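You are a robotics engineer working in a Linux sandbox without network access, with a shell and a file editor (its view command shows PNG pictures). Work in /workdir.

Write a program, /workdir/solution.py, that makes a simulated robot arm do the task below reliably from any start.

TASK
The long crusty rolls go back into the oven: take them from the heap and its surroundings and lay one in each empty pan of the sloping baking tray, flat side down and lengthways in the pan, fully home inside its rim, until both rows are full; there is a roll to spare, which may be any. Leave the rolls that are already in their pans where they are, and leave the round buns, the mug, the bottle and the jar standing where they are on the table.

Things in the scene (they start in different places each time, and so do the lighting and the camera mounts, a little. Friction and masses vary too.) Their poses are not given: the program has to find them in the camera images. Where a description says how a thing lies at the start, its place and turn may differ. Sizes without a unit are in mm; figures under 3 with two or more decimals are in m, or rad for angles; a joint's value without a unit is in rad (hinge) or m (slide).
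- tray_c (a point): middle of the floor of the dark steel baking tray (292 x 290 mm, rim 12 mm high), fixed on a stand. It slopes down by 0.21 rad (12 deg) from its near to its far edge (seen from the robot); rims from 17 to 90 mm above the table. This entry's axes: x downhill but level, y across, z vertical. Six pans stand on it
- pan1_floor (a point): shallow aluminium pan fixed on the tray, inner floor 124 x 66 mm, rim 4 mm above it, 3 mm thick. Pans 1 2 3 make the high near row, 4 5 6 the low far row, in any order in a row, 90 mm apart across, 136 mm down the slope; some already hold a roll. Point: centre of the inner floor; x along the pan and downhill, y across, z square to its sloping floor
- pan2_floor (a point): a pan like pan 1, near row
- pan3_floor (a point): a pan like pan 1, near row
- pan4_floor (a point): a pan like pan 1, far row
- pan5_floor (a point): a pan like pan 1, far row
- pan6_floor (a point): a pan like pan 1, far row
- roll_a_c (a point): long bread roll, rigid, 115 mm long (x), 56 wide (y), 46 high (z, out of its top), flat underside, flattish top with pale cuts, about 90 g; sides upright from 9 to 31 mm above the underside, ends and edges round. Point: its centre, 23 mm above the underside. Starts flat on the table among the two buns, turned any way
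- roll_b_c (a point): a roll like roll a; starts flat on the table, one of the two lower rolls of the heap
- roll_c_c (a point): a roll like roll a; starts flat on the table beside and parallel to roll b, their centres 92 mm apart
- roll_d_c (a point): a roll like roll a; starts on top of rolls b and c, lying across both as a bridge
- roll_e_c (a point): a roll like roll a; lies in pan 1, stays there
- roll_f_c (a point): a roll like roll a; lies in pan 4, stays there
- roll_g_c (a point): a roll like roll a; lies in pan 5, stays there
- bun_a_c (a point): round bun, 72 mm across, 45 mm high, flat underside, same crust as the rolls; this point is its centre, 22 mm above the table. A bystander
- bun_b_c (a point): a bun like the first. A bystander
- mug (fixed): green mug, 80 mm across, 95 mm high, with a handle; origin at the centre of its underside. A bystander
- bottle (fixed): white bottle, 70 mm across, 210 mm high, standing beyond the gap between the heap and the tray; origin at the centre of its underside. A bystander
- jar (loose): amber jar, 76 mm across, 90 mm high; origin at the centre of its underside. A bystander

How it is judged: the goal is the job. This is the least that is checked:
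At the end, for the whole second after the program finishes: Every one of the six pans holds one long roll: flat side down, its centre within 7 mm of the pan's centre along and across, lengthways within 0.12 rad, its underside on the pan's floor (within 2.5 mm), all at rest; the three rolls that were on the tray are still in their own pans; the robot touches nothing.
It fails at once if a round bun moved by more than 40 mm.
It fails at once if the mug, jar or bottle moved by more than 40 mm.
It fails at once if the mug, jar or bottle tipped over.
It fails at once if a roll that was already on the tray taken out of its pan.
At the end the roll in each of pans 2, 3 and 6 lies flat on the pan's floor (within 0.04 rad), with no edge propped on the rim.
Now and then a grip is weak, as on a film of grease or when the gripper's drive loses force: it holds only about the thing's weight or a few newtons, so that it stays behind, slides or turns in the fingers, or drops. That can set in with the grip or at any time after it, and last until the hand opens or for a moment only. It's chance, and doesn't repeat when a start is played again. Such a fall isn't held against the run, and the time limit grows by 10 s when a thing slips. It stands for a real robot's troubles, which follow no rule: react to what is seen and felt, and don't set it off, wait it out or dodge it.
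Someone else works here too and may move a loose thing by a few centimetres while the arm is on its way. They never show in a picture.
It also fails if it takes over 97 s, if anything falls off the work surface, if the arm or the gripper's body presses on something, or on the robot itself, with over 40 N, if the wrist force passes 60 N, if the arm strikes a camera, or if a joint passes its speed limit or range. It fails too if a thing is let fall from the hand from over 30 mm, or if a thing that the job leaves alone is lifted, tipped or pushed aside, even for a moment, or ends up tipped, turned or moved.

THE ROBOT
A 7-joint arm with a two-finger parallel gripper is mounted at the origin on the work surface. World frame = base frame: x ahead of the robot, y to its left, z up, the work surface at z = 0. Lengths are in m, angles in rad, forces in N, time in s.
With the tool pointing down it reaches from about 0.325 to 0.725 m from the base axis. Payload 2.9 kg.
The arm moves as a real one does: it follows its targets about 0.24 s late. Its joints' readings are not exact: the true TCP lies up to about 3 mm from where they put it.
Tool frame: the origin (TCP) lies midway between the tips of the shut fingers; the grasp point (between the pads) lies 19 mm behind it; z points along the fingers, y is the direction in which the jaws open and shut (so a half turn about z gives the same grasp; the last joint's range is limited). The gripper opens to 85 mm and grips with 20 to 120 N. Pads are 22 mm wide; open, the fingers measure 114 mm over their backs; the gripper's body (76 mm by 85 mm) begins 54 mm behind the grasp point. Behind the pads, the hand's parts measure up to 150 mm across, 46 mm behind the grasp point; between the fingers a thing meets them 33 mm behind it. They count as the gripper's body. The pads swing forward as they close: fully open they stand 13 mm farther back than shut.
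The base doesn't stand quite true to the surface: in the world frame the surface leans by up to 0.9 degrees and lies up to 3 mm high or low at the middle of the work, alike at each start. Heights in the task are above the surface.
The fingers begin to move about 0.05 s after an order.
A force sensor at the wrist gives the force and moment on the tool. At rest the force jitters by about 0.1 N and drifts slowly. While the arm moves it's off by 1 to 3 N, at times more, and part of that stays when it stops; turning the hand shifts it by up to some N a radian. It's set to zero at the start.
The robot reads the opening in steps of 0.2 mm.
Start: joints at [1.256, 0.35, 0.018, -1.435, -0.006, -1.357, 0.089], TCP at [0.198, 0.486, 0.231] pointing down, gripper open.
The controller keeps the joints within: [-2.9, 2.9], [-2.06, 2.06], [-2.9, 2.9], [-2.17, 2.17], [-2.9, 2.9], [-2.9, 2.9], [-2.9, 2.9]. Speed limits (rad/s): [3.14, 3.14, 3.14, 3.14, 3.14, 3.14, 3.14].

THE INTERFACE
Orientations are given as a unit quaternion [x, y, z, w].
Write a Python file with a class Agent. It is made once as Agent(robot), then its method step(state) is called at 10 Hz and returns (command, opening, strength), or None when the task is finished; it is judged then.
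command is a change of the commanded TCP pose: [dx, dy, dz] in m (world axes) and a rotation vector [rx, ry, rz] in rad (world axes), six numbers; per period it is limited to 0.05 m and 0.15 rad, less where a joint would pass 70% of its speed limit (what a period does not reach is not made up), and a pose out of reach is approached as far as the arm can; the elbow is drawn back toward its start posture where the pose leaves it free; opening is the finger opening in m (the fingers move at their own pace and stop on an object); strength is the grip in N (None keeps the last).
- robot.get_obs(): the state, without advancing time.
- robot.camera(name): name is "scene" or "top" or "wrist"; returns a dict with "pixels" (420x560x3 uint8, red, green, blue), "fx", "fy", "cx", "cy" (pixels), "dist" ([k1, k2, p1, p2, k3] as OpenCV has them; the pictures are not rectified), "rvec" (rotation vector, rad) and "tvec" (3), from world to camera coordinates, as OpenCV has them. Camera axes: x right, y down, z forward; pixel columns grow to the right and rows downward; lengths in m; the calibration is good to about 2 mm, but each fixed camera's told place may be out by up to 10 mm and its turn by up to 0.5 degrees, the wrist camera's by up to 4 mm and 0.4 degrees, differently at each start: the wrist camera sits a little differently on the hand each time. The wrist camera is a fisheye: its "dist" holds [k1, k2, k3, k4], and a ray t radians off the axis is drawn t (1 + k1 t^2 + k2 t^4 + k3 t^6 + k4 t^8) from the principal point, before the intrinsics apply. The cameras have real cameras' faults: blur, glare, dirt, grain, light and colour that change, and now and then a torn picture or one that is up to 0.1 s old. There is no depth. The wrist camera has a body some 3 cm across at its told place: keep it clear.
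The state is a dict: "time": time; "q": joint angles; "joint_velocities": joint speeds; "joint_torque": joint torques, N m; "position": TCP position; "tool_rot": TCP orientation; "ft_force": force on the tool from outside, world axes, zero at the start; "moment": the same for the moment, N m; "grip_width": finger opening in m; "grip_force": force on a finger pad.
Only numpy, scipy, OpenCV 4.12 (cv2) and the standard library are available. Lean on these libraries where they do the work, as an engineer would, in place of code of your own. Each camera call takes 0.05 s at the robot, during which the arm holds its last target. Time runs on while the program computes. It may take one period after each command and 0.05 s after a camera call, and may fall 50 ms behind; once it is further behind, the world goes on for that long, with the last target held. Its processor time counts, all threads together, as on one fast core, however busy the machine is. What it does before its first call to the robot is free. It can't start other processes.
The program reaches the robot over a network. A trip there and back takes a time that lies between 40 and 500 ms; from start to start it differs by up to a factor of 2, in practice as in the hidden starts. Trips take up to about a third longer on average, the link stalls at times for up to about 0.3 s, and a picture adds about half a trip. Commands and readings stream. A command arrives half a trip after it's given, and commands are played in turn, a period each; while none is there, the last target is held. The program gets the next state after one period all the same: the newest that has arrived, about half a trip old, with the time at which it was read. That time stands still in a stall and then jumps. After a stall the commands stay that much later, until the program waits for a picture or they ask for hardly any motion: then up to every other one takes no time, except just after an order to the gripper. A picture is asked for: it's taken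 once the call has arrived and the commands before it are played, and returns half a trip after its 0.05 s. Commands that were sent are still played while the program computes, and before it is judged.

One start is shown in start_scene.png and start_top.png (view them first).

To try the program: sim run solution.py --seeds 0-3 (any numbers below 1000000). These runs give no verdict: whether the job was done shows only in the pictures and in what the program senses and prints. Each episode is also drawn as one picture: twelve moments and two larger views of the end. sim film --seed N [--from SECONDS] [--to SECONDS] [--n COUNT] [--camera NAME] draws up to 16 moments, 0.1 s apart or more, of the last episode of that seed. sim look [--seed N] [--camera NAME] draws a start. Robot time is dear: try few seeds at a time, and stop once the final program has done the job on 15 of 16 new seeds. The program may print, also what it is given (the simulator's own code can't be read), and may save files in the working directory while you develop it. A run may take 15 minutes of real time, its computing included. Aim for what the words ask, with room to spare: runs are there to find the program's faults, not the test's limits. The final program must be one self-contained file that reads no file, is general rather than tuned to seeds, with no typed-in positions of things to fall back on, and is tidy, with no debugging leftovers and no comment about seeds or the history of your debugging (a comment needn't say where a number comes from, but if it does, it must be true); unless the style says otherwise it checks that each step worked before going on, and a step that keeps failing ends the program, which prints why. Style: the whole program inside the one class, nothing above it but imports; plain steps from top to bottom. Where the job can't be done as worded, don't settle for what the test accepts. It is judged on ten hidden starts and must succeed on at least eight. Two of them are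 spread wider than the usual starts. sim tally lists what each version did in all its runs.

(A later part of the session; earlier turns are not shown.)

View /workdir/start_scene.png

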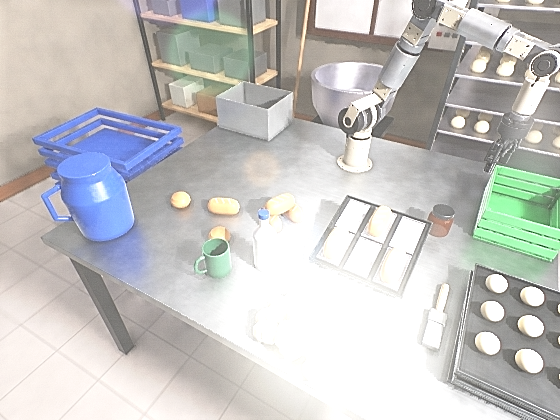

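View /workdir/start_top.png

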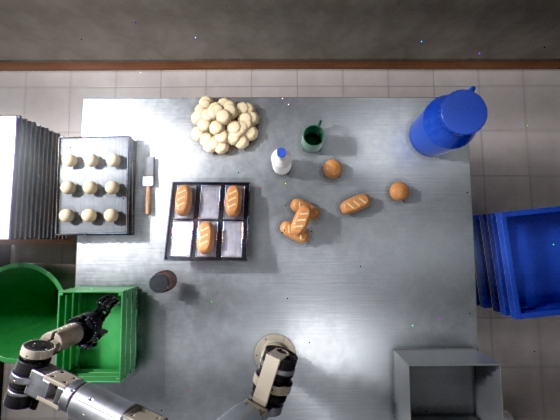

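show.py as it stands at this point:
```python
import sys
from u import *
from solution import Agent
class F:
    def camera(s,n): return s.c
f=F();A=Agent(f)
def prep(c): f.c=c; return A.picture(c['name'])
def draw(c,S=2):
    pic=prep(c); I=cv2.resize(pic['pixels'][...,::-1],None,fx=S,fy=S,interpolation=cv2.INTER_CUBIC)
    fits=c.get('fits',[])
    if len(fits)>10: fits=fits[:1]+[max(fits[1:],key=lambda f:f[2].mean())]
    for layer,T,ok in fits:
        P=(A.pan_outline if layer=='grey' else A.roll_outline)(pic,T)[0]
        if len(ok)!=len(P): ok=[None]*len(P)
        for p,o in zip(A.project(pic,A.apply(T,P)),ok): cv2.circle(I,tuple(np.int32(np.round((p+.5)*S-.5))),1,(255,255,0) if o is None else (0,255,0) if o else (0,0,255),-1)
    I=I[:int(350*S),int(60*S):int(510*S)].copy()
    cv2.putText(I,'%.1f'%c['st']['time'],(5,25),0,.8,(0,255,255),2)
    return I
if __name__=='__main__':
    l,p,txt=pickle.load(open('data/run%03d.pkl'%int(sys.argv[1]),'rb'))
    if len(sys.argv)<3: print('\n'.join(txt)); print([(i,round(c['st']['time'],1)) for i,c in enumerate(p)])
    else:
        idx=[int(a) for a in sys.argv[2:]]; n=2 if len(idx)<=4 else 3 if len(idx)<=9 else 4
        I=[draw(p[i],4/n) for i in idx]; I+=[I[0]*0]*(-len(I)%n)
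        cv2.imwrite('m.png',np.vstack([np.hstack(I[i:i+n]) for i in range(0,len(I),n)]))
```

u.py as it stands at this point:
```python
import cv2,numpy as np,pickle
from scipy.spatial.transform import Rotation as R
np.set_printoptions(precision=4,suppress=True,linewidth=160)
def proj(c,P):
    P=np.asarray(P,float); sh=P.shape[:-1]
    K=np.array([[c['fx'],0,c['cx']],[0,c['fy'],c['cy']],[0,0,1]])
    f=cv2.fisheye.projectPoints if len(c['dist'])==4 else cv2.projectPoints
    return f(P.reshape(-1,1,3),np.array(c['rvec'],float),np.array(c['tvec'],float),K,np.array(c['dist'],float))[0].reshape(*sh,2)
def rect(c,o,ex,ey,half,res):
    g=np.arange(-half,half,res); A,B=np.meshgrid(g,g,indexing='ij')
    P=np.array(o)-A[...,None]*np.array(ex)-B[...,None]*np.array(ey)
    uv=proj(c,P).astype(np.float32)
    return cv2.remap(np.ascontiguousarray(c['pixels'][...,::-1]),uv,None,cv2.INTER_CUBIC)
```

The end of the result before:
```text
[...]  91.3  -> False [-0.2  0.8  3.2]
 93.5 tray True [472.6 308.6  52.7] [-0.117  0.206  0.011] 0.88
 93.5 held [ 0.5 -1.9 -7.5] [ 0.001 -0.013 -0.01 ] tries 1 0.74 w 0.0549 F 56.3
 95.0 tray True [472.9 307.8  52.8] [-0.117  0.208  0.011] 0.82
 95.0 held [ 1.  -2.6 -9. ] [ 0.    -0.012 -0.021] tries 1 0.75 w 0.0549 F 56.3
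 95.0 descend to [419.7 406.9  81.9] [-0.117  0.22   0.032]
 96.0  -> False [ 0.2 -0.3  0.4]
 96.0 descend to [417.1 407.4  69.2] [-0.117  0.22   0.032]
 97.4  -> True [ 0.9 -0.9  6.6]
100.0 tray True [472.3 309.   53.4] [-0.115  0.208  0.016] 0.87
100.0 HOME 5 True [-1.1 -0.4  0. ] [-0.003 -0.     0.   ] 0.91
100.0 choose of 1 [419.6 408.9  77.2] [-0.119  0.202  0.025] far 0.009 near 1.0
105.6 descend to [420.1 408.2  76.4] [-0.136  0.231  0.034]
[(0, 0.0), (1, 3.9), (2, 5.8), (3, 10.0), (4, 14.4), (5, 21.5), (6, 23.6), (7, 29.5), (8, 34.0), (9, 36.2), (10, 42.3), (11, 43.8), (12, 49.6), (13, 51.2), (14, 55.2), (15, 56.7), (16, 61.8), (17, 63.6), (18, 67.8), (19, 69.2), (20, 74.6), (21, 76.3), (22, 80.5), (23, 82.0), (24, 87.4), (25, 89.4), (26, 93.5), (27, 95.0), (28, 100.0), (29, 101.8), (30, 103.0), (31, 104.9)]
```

```bash
cd /workdir; python3 show.py 0 3 4 5 6 7 9 10 11 12; python3 -c "
from u import *
l,p,t=pickle.load(open('data/run000.pkl','rb'))
for s,T,o in l:
  if 12<s['time']<28.5 or 43.5<s['time']<47.5: print(round(s['time'],2),((s['position']-T[:3,3])*1000).round(1),round(s['position'][2]*1000,1),s['ft_force'].round(1),round(s['grip_width']*1000,1),round(s['grip_force']),o,abs(s['joint_velocities']).max().round(3))
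"
```

View /workdir/m.png

```text
12.07 [-18.1 -13.2  17.3] 157.3 [ 0.8 -2.6  0.4] 77.0 0 0.077 1.039
12.17 [-13.3  -9.3  19.9] 152.4 [ 0.5 -2.9 -0.2] 77.0 0 0.077 0.89
12.27 [-9.4 -5.8 30.8] 148.3 [ 0.2 -2.2  0.4] 77.0 0 0.077 0.717
12.37 [-6.3 -2.7 35.3] 145.3 [ 0.4 -2.3  0. ] 77.0 0 0.077 0.516
12.47 [-4.2 -0.3 33.1] 143.1 [-0.3 -2.7  1.2] 77.0 0 0.077 0.309
12.56 [-1.7  1.7 30.4] 140.4 [ 0.  -2.   1.1] 77.0 0 0.077 0.149
12.67 [ 2.3  3.2 23. ] 133.0 [-0.1 -2.9  1. ] 77.0 0 0.077 0.188
12.73 [ 2.   2.9 15.9] 125.9 [ 0.  -3.2  0.8] 77.0 0 0.077 0.178
12.87 [1.  1.4 6.3] 116.3 [-0.  -2.9  0.5] 77.0 0 0.077 0.096
12.97 [0.7 0.5 3. ] 113.0 [ 0.5 -3.   1. ] 77.0 0 0.077 0.076
13.05 [0.5 0.  1.5] 111.5 [ 0.3 -3.   0.9] 77.0 0 0.077 0.079
13.17 [ 0.2 -0.2 -0.2] 109.8 [ 0.2 -2.7  1. ] 77.0 0 0.077 0.072
13.27 [-0.1 -0.2 -1.4] 108.6 [-0.  -2.6  0.6] 77.0 0 0.077 0.07
13.37 [-0.3 -0.2 -2.5] 107.5 [ 0.1 -2.7  0.7] 77.0 0 0.077 0.072
13.45 [-0.5 -0.1 -3.2] 106.8 [-0.  -2.5  0.7] 77.0 0 0.077 0.066
13.55 [-0.3 -0.1 -2.6] 107.4 [-0.  -2.5  0.7] 77.0 0 0.077 0.059
13.67 [-0.  -0.1 -1.4] 108.6 [ 0.2 -2.8  0.7] 77.0 0 0.077 0.06
13.77 [ 0.1 -0.1 -0.8] 109.2 [ 0.2 -2.8  0.9] 77.0 0 0.077 0.058
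13.86 [ 0.1 -0.1 -0.4] 109.6 [ 0.1 -2.8  0.7] 77.0 0 0.077 0.055
13.97 [ 0.2 -0.1 -0.2] 109.8 [ 0.  -2.7  0.8] 77.0 0 0.077 0.054
14.06 [ 0.2 -0.1 -0.1] 109.9 [ 0.1 -2.6  0.7] 77.0 0 0.077 0.052
14.14 [ 0.2 -0.1 -0.1] 109.9 [ 0.2 -2.7  0.6] 77.0 0 0.077 0.053
14.24 [ 0.2 -0.1 -0. ] 110.0 [ 0.2 -2.7  0.7] 77.0 0 0.077 0.047
14.37 [-0.6 -0.6  6.2] 110.0 [ 0.1 -2.7  0.8] 77.0 0 0.077 0.044
14.77 [-1.2 -1.2 12.4] 110.0 [ 0.2 -2.7  0.7] 77.0 0 0.077 0.018
14.88 [-1.2 -1.2 16.9] 110.0 [ 0.1 -2.7  0.7] 77.0 0 0.077 0.012
14.97 [-0.9 -1.2 20.9] 109.5 [-0.  -2.6  0.7] 77.0 0 0.077 0.046
15.06 [-0.4 -0.9 24.6] 108.7 [-0.  -2.7  1.1] 77.0 0 0.077 0.083
15.18 [ 0.6 -0.5 26.2] 105.8 [ 0.1 -2.5  1.3] 77.0 0 0.077 0.093
15.28 [ 0.4 -0.2 24.7] 99.8 [ 0.2 -2.6  0.7] 77.0 0 0.077 0.092
15.34 [ 0.4 -0.1 26. ] 96.6 [-0.2 -2.9  0.3] 77.0 0 0.077 0.095
15.46 [ 0.2 -0.1 24.3] 90.5 [ 0.4 -2.3  1.1] 77.0 0 0.077 0.094
15.57 [ 0.1 -0.1 23.5] 85.1 [ 0.4 -3.1  0.8] 77.0 0 0.077 0.098
15.67 [ 0.1 -0.1 23.2] 80.3 [ 0.9 -2.8  0.5] 77.0 0 0.077 0.102
15.78 [ 0.1 -0.  22.7] 75.3 [ 0.4 -2.5  0.7] 77.0 0 0.077 0.097
15.88 [ 0.1 -0.  18.1] 70.7 [ 0.3 -2.7  0.7] 77.0 0 0.077 0.096
15.96 [ 0.1 -0.  14.4] 67.0 [ 0.3 -2.5  0.5] 77.0 0 0.077 0.091
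16.05 [ 0.1 -0.  10.2] 62.8 [ 0.3 -3.2  0.8] 77.0 0 0.077 0.095
16.18 [-0.1  0.   4.6] 57.2 [ 0.1 -3.   0.7] 77.0 0 0.0 0.065
16.27 [-0.1  0.   2.4] 55.0 [ 0.2 -3.   0.7] 77.0 0 0.0 0.039
16.36 [ 0.  -0.   1.3] 53.9 [ 0.2 -3.   0.8] 77.0 0 0.0 0.024
16.4 [ 0. -0.  1.] 53.6 [-0.2 -2.9  1.1] 76.4 0 0.0 0.024
16.57 [ 0.8 -0.1  1.1] 53.7 [ 0.7 -2.8  3.1] 54.9 56 0.0 0.173
16.68 [ 0.4  0.  -6.7] 53.4 [-0.1 -2.   7.5] 54.9 57 0.0 0.027
16.77 [  0.4   0.  -21.7] 53.4 [-0.2 -2.   9.7] 54.9 57 0.0 0.014
16.84 [  0.4   0.  -29.2] 53.4 [-0.4 -1.8 11.3] 54.9 57 0.0 0.02
16.98 [  0.4   0.  -40.6] 53.4 [-0.6 -1.8 12.6] 54.9 57 0.0 0.017
17.07 [  0.4   0.  -67.9] 53.4 [-0.1 -2.6  7.9] 54.9 57 0.0 0.022
17.17 [ -3.6   0.8 -93.2] 55.4 [-0.2 -2.5 -0.9] 54.9 56 0.0 0.198
17.27 [ -4.4   0.5 -94.8] 65.2 [-0.  -3.1 -0.1] 54.9 56 0.0 0.175
17.38 [ -0.9  -2.4 -81. ] 79.0 [ 0.1 -3.  -2. ] 54.9 56 0.0 0.251
17.48 [  2.7 -10.4 -63.6] 96.4 [ 1.1 -2.  -1.9] 54.9 56 0.0 0.422
17.58 [  7.6 -23.5 -40.4] 119.6 [ 0.6 -2.4 -0.6] 54.9 56 0.0 0.437
17.68 [ 13.5 -41.3 -23.4] 136.6 [-0.5 -1.9  0.3] 54.9 56 0.0 0.32
17.76 [ 19.8 -62.8 -13.4] 146.6 [-0.2 -2.9 -0.2] 54.9 56 0.0 0.194
17.84 [ 26.5 -87.5  -7.6] 152.4 [ 0.5 -2.6 -0.1] 54.9 56 0.0 0.103
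17.98 [  34.  -113.1   -0.3] 159.7 [-0.7 -3.9  0.5] 54.9 56 0.0 0.159
18.06 [  40.3 -136.4    0.5] 160.5 [-0.2 -3.6 -0.3] 54.9 56 0.0 0.232
18.18 [  45.4 -145.6    0.3] 160.3 [ 0.  -3.  -1.4] 54.9 56 0.0 0.286
18.27 [  51.1 -160.7    0.5] 160.5 [ 0.4 -3.4 -0.8] 54.9 56 0.0 0.305
18.35 [  56.3 -177.6    0.5] 160.5 [ 1.2 -2.7  0.7] 54.9 56 0.0 0.304
18.38 [  65.8 -208.4    0.5] 160.5 [ 1.6 -2.5  1. ] 54.9 56 0.0 0.305
18.57 [  59.2 -183.9    0.5] 160.5 [-0.3 -2.2 -0. ] 54.9 56 0.0 0.359
18.67 [  60.9 -187.6    0.6] 160.6 [ 1.  -3.5 -1.4] 54.9 56 0.0 0.39
18.77 [  60.7 -181.6    0.6] 160.6 [ 1.7 -2.7  1.3] 54.9 56 0.0 0.413
18.88 [  58.8 -175.1    0.6] 160.6 [ 0.9 -0.2 -0.7] 54.9 56 0.0 0.427
18.96 [  56.5 -171.5    0.7] 160.7 [ 1.7 -0.8 -0.4] 54.9 56 0.0 0.434
19.07 [  48.3 -152.5    1.7] 161.7 [-0.4 -2.2 -1.8] 54.9 56 0.0 0.462
19.18 [  42.2 -135.7    1.9] 161.9 [ 0.  -1.9  0.4] 54.9 56 0.0 0.434
19.27 [  35.4 -115.6    2.1] 162.1 [-0.3 -1.7 -0.9] 54.9 56 0.0 0.429
19.36 [ 29.5 -98.2   2.2] 162.2 [ 0.9 -1.9 -2.5] 54.9 56 0.0 0.381
19.46 [ 21.7 -74.4   2.2] 162.2 [ 0.3 -0.9 -1. ] 54.9 56 0.0 0.353
19.57 [ 12.7 -47.9   2.2] 162.2 [ 1.5 -1.4 -0.6] 54.9 56 0.0 0.337
19.66 [  7.5 -32.4   2.3] 162.3 [ 0.8 -0.1 -0.7] 54.9 56 0.0 0.302
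19.77 [  2.8 -17.1   2.1] 162.1 [ 1.  -1.  -0.3] 54.9 56 0.0 0.256
19.83 [  1.4 -10.8   1.6] 161.6 [ 0.5 -1.1 -1.3] 54.9 56 0.0 0.202
19.98 [-0.5 -2.8  0.8] 160.8 [ 1.2 -1.2 -0.7] 54.9 56 0.0 0.098
20.07 [ 0.1 -1.5  0.4] 160.4 [ 1.4 -0.9 -0.8] 54.9 56 0.0 0.087
20.15 [ 1.  -1.6  0.2] 160.2 [ 1.4 -1.2 -0.4] 54.9 56 0.0 0.089
20.26 [ 1.4 -1.7  0.1] 160.1 [ 1.3 -1.1 -0.6] 54.9 56 0.0 0.089
20.38 [ 2.  -2.2  0. ] 160.0 [ 1.3 -1.2 -0.6] 54.9 56 0.0 0.091
20.47 [ 2.6 -2.7 -0. ] 160.0 [ 1.2 -1.3 -0.6] 54.9 56 0.0 0.084
20.57 [ 2.5 -2.6 -0. ] 160.0 [ 1.6 -1.3 -0.6] 54.9 56 0.0 0.081
20.68 [ 1.1 -1.1 -0. ] 160.0 [ 1.5 -1.  -0.9] 54.9 56 0.0 0.078
20.77 [ 0.5 -0.5 -0. ] 160.0 [ 1.1 -1.2 -0.6] 54.9 56 0.0 0.075
20.88 [ 0.1 -0.1 -0. ] 160.0 [ 1.4 -1.2 -0.6] 54.9 56 0.0 0.071
20.96 [-0.  0. -0.] 160.0 [ 1.3 -1.1 -0.6] 54.9 56 0.0 0.066
21.07 [-0.  0. -0.] 160.0 [ 1.3 -1.1 -0.7] 54.9 56 0.0 0.067
21.18 [ 0. -0. -0.] 160.0 [ 1.2 -1.1 -0.6] 54.9 56 0.0 0.063
21.27 [-0.  0. -0.] 160.0 [ 1.3 -1.  -0.6] 54.9 56 0.0 0.058
21.38 [-0.  0. -0.] 160.0 [ 1.3 -1.1 -0.5] 54.9 56 0.0 0.057
21.48 [-0.4 -0.1  6.7] 160.0 [ 1.3 -1.  -0.6] 54.9 56 0.0 0.056
21.88 [-1.5 -0.2 24.1] 160.0 [ 1.3 -1.  -0.5] 54.9 56 0.0 0.018
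21.99 [-2.8 -0.4 45.7] 160.0 [ 1.3 -1.1 -0.5] 54.9 56 0.0 0.009
22.1 [-3.9 -0.8 62.6] 159.5 [ 1.3 -1.2 -0.2] 54.9 56 0.0 0.024
22.15 [-3.9 -0.7 68.5] 158.7 [ 0.8 -1.5 -0.7] 54.9 56 0.0 0.097
22.15 [-3.9 -0.7 68.5] 158.7 [ 0.8 -1.5 -0.7] 54.9 56 0.0 0.097
22.39 [-2.9  1.5 44. ] 134.2 [ 0.7 -0.2 -1.7] 54.9 56 0.0 0.268
22.5 [-2.4  0.8 33.2] 123.5 [ 0.8 -1.2 -0.5] 54.9 56 0.0 0.18
22.6 [-1.3  0.7 25. ] 115.3 [ 0.4 -0.9  0.3] 54.9 56 0.0 0.223
22.69 [-1.   0.4 15.6] 105.9 [ 1.1 -1.3 -0.1] 54.9 56 0.0 0.201
22.8 [-0.7  0.2  7.4] 97.6 [ 1.2 -0.9 -1.2] 54.9 56 0.0 0.123
22.88 [-0.4  0.1  4.3] 94.5 [ 1.6 -0.5 -0.9] 54.9 56 0.0 0.074
22.98 [ 0.  -0.   2.1] 92.3 [ 0.9 -1.1 -0.8] 54.9 56 0.0 0.041
23.08 [ 0.5 -0.4  1. ] 91.3 [ 1.  -1.2 -0.4] 54.9 56 0.0 0.036
23.19 [ 0.9 -0.8  0.5] 90.7 [ 1.  -1.1 -0.6] 54.9 56 0.0 0.03
23.28 [ 0.5 -0.8  0.1] 90.3 [ 1.  -1.2 -0.5] 54.9 56 0.0 0.034
23.4 [-0.1 -0.7 -0.3] 90.0 [ 1.2 -1.  -0.5] 54.9 56 0.0 0.032
23.47 [-0.3 -0.8 -0.5] 89.8 [ 1.2 -1.2 -0.5] 54.9 56 0.0 0.032
23.56 [0.4 0.1 1.8] 89.5 [ 1.5 -1.  -0.5] 54.9 56 0.0 0.024
24.06 [-0.7  3.3  4. ] 89.9 [ 1.2 -1.1 -0.9] 54.9 56 0.0 0.036
24.06 [-0.3  3.5  5.8] 89.9 [ 1.2 -1.1 -0.9] 54.9 56 0.0 0.036
24.33 [2.1 1.9 7.9] 90.1 [ 1.2 -1.3 -0.3] 54.9 56 0.0 0.017
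24.43 [2.8 1.6 9.7] 90.2 [ 1.4 -1.4 -0.4] 54.9 56 0.0 0.012
24.49 [2.7 1.7 9.7] 90.2 [ 1.  -1.  -0.5] 54.9 56 0.0 0.003
24.62 [2.5 1.5 8.7] 89.2 [ 1.5 -0.9 -0.4] 54.9 56 0.0 0.024
24.73 [2.  1.3 7.3] 87.8 [ 0.6 -0.9 -0.5] 54.9 56 0.0 0.024
24.82 [1.6 1.2 6.6] 86.5 [ 1.  -1.  -0.8] 54.9 56 0.0 0.031
24.9 [1.5 1.4 5.9] 85.2 [ 1.2 -0.8 -0.6] 54.9 56 0.0 0.031
25.01 [1.4 1.6 4.8] 83.6 [ 1.1 -1.4 -0.6] 54.9 56 0.0 0.025
25.13 [1.6 1.5 4.3] 82.5 [ 1.3 -1.1 -0.7] 54.9 56 0.0 0.017
25.22 [1.8 1.2 4.5] 82.1 [ 1.4 -1.2 -0.5] 54.9 56 0.0 0.018
25.33 [2.2 0.8 4.7] 81.7 [ 1.1 -1.2 -0.6] 54.9 56 0.0 0.018
25.43 [2.3 0.9 5. ] 81.4 [ 1.2 -1.  -0.8] 54.9 56 0.0 0.018
25.53 [2.3 1.1 5.2] 81.0 [ 1.2 -1.2 -0.5] 54.9 56 0.0 0.015
25.62 [2.4 1.4 5.4] 80.6 [ 1.2 -1.2 -0.5] 54.9 56 0.0 0.012
25.71 [2.2 1.2 5.3] 80.0 [ 1.  -1.1 -0.4] 54.9 56 0.0 0.017
25.78 [1.9 1.  5.2] 79.3 [ 1.2 -0.9 -0.4] 54.9 56 0.0 0.013
25.78 [2.  1.  5.8] 79.3 [ 1.2 -0.9 -0.4] 54.9 56 0.0 0.013
25.99 [1.6 0.8 4.9] 77.9 [ 1.1 -1.1 -0.3] 54.9 56 0.0 0.014
26.11 [1.5 0.8 4.8] 77.2 [ 1.5 -1.2 -0.2] 54.9 56 0.0 0.012
26.23 [1.5 0.8 4.7] 76.5 [ 1.2 -1.2 -0.4] 54.9 56 0.0 0.014
26.31 [1.5 0.7 4.7] 76.0 [ 1.3 -1.2 -0.7] 54.9 56 0.0 0.013
26.42 [1.5 0.7 4.8] 75.4 [ 1.5 -1.3  0.7] 54.9 56 0.0 0.01
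26.53 [0. 0. 0.] 75.3 [ 1.3 -1.5  3.9] 54.9 56 0.0 0.013
26.62 [-0. -0. -0.] 75.3 [ 1.6 -1.3  6.5] 54.9 56 0.07 0.009
26.71 [-0. -0. -0.] 75.3 [ 1.8 -1.1  8.1] 54.9 57 0.07 0.009
26.82 [-0.  -0.  -0.1] 75.2 [ 1.8 -1.2 10.6] 54.9 57 0.07 0.011
26.92 [ 0.  -0.  -0.1] 75.2 [ 1.6 -1.4 13. ] 54.9 57 0.07 0.013
26.92 [ 0.  -0.  -0.1] 75.2 [ 1.6 -1.4 13. ] 54.9 57 0.07 0.013
27.13 [-0.6  0.9 -5.4] 73.9 [ 1.8 -0.7  1.2] 69.4 0 0.07 0.012
27.23 [ -2.8   1.1 -16.3] 73.7 [ 1.4 -0.9  0.6] 69.9 0 0.07 0.015
27.33 [ -6.4   1.  -30.9] 73.8 [ 1.4 -0.9  0.2] 69.9 0 0.07 0.014
27.42 [ -9.6   1.1 -45.7] 73.7 [ 1.2 -1.1  0.1] 69.9 0 0.07 0.012
27.53 [-11.5   1.6 -55.9] 74.3 [ 1.4 -1.1  0.5] 69.9 0 0.07 0.018
27.61 [-11.9   1.9 -59.2] 74.9 [ 1.3 -0.9  0.5] 69.9 0 0.07 0.034
27.73 [-11.4   2.1 -63.1] 77.5 [ 1.1 -1.2  0.1] 69.9 0 0.07 0.129
27.83 [-10.7   2.1 -70. ] 83.5 [ 0.8 -0.6 -0.2] 69.9 0 0.07 0.218
27.92 [ -8.4   2.3 -66.5] 93.5 [ 1.9 -1.8 -0.2] 69.9 0 0.07 0.274
28.03 [ -3.4   7.9 -54.7] 109.3 [ 1.8 -0.8  1.1] 69.9 0 0.07 0.275
28.12 [  2.4  23.7 -55.9] 119.1 [ 1.5 -1.2  0.9] 69.9 0 0.07 0.221
28.22 [  8.   46.1 -62.3] 127.7 [ 0.8 -0.6  0.4] 69.9 0 0.07 0.177
28.33 [ 13.3  68.  -67.9] 137.1 [ 1.  -0.5  0.5] 69.9 0 0.07 0.204
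28.42 [ 17.3  84.3 -71. ] 145.0 [ 0.4 -1.3  1.2] 69.9 0 0.07 0.191
28.42 [ 18.5  90.2 -75. ] 145.0 [ 0.4 -1.3  1.2] 69.9 0 0.07 0.191
28.42 [ 18.5  90.2 -75. ] 145.0 [ 0.4 -1.3  1.2] 69.9 0 0.07 0.191
43.54 [-0.3  0.8 12.7] 73.0 [ 1.1 -0.9 -1.4] 54.9 56 0.0 0.184
43.62 [-0.5  1.1  6.7] 67.1 [ 1.4 -1.  -0.6] 54.9 56 0.0 0.106
43.74 [-0.2  1.   2.7] 63.1 [ 1.  -0.9 -0.4] 54.9 56 0.0 0.046
43.84 [0.3 0.7 1.6] 61.5 [ 1.  -1.1 -0.3] 54.9 56 0.0 0.022
44.28 [0.7 1.  1.6] 59.9 [ 1.3 -1.  -0.5] 54.9 56 0.0 0.003
44.38 [1.  1.7 3.1] 59.9 [ 1.2 -1.2 -0.4] 54.9 56 0.0 0.002
44.45 [1.3 2.3 4.6] 59.7 [ 1.1 -0.8 -0.5] 54.9 56 0.0 0.005
44.56 [1.4 2.8 5.4] 58.9 [ 1.2 -1.1 -0.3] 54.9 56 0.0 0.014
44.64 [1.1 2.6 4.4] 57.9 [ 1.8 -1.9 -0.3] 54.9 56 0.0 0.03
44.75 [0.2 2.7 2.9] 56.4 [ 1.  -1.  -0.8] 54.9 56 0.0 0.032
44.87 [0.  1.7 1.1] 54.6 [ 1.1 -1.1 -0.6] 54.9 56 0.0 0.032
44.98 [0.3 0.3 0.2] 53.1 [ 1.7 -1.3 -0.6] 54.9 56 0.0 0.02
45.08 [ 0.4 -0.1  0. ] 52.4 [ 1.3 -1.3 -0.2] 54.9 56 0.0 0.012
45.17 [ 0.4 -0.2  0.3] 52.0 [ 1.2 -1.3 -0.3] 54.9 56 0.0 0.009
45.25 [ 0.4 -0.2  0.7] 51.9 [ 1.2 -1.1 -0.4] 54.9 56 0.0 0.005
45.34 [ 0.5 -0.3  1.2] 51.8 [ 1.2 -0.9 -0.4] 54.9 56 0.0 0.008
45.48 [ 0.6 -0.6  1. ] 51.0 [ 0.9 -1.2 -0.6] 54.9 56 0.0 0.013
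45.56 [ 0.7 -0.7  1.2] 50.6 [ 1.1 -1.4 -0.4] 54.9 56 0.0 0.013
45.67 [ 0.8 -0.8  1.2] 50.1 [ 1.  -1.  -0.5] 54.9 56 0.0 0.012
45.74 [ 0.9 -0.9  1.3] 49.6 [ 1.1 -1.  -0.4] 54.9 56 0.0 0.011
45.86 [ 1.  -1.   1.3] 49.0 [ 1.2 -1.1 -0.3] 54.9 56 0.0 0.014
45.97 [ 1.1 -1.2  1.2] 48.4 [ 1.2 -1.1 -0.4] 54.9 56 0.0 0.014
46.08 [ 1.2 -1.3  1.2] 47.7 [ 1.2 -1.1 -0.4] 54.9 56 0.0 0.015
46.16 [ 1.2 -1.3  1.3] 47.3 [ 1.3 -1.3  0.5] 54.9 56 0.0 0.01
46.26 [ 1.2 -1.3  1.7] 47.1 [ 0.9 -2.   2.6] 54.9 56 0.0 0.008
46.38 [0. 0. 0.] 47.0 [ 0.8 -1.9  4.8] 54.9 57 0.0 0.009
46.48 [-0.1  0.  -0.1] 46.9 [ 0.9 -1.8  6.6] 54.9 57 0.07 0.011
46.58 [-0.1  0.  -0.1] 46.9 [ 1.2 -1.6  8.7] 54.9 57 0.07 0.007
46.67 [-0.1  0.  -0.2] 46.9 [ 1.2 -1.4  9.7] 54.9 57 0.07 0.008
46.77 [-0.4  0.6 -2.3] 44.7 [-0.2 -1.6  0.1] 64.4 0 0.07 0.02
46.87 [-1.8  1.4 -6.5] 44.4 [ 1.4 -1.1  0.6] 69.9 0 0.07 0.007
46.97 [ -4.1   1.6 -17.2] 44.4 [ 1.3 -0.8  0.5] 69.9 0 0.07 0.01
47.07 [ -7.    1.5 -31.9] 44.4 [ 1.1 -1.1  0.6] 69.9 0 0.07 0.006
47.17 [-10.5   1.4 -46.4] 44.5 [ 1.3 -1.   0.5] 69.9 0 0.07 0.033
47.28 [-14.1   0.7 -56.5] 45.1 [ 1.  -1.  -0.2] 69.9 0 0.07 0.102
47.38 [-13.7   0.7 -55.7] 49.8 [ 1.6 -0.8  0.5] 69.9 0 0.07 0.192
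47.47 [-11.9   1.  -56.3] 57.2 [ 1.  -1.2 -0.1] 69.9 0 0.07 0.271
```

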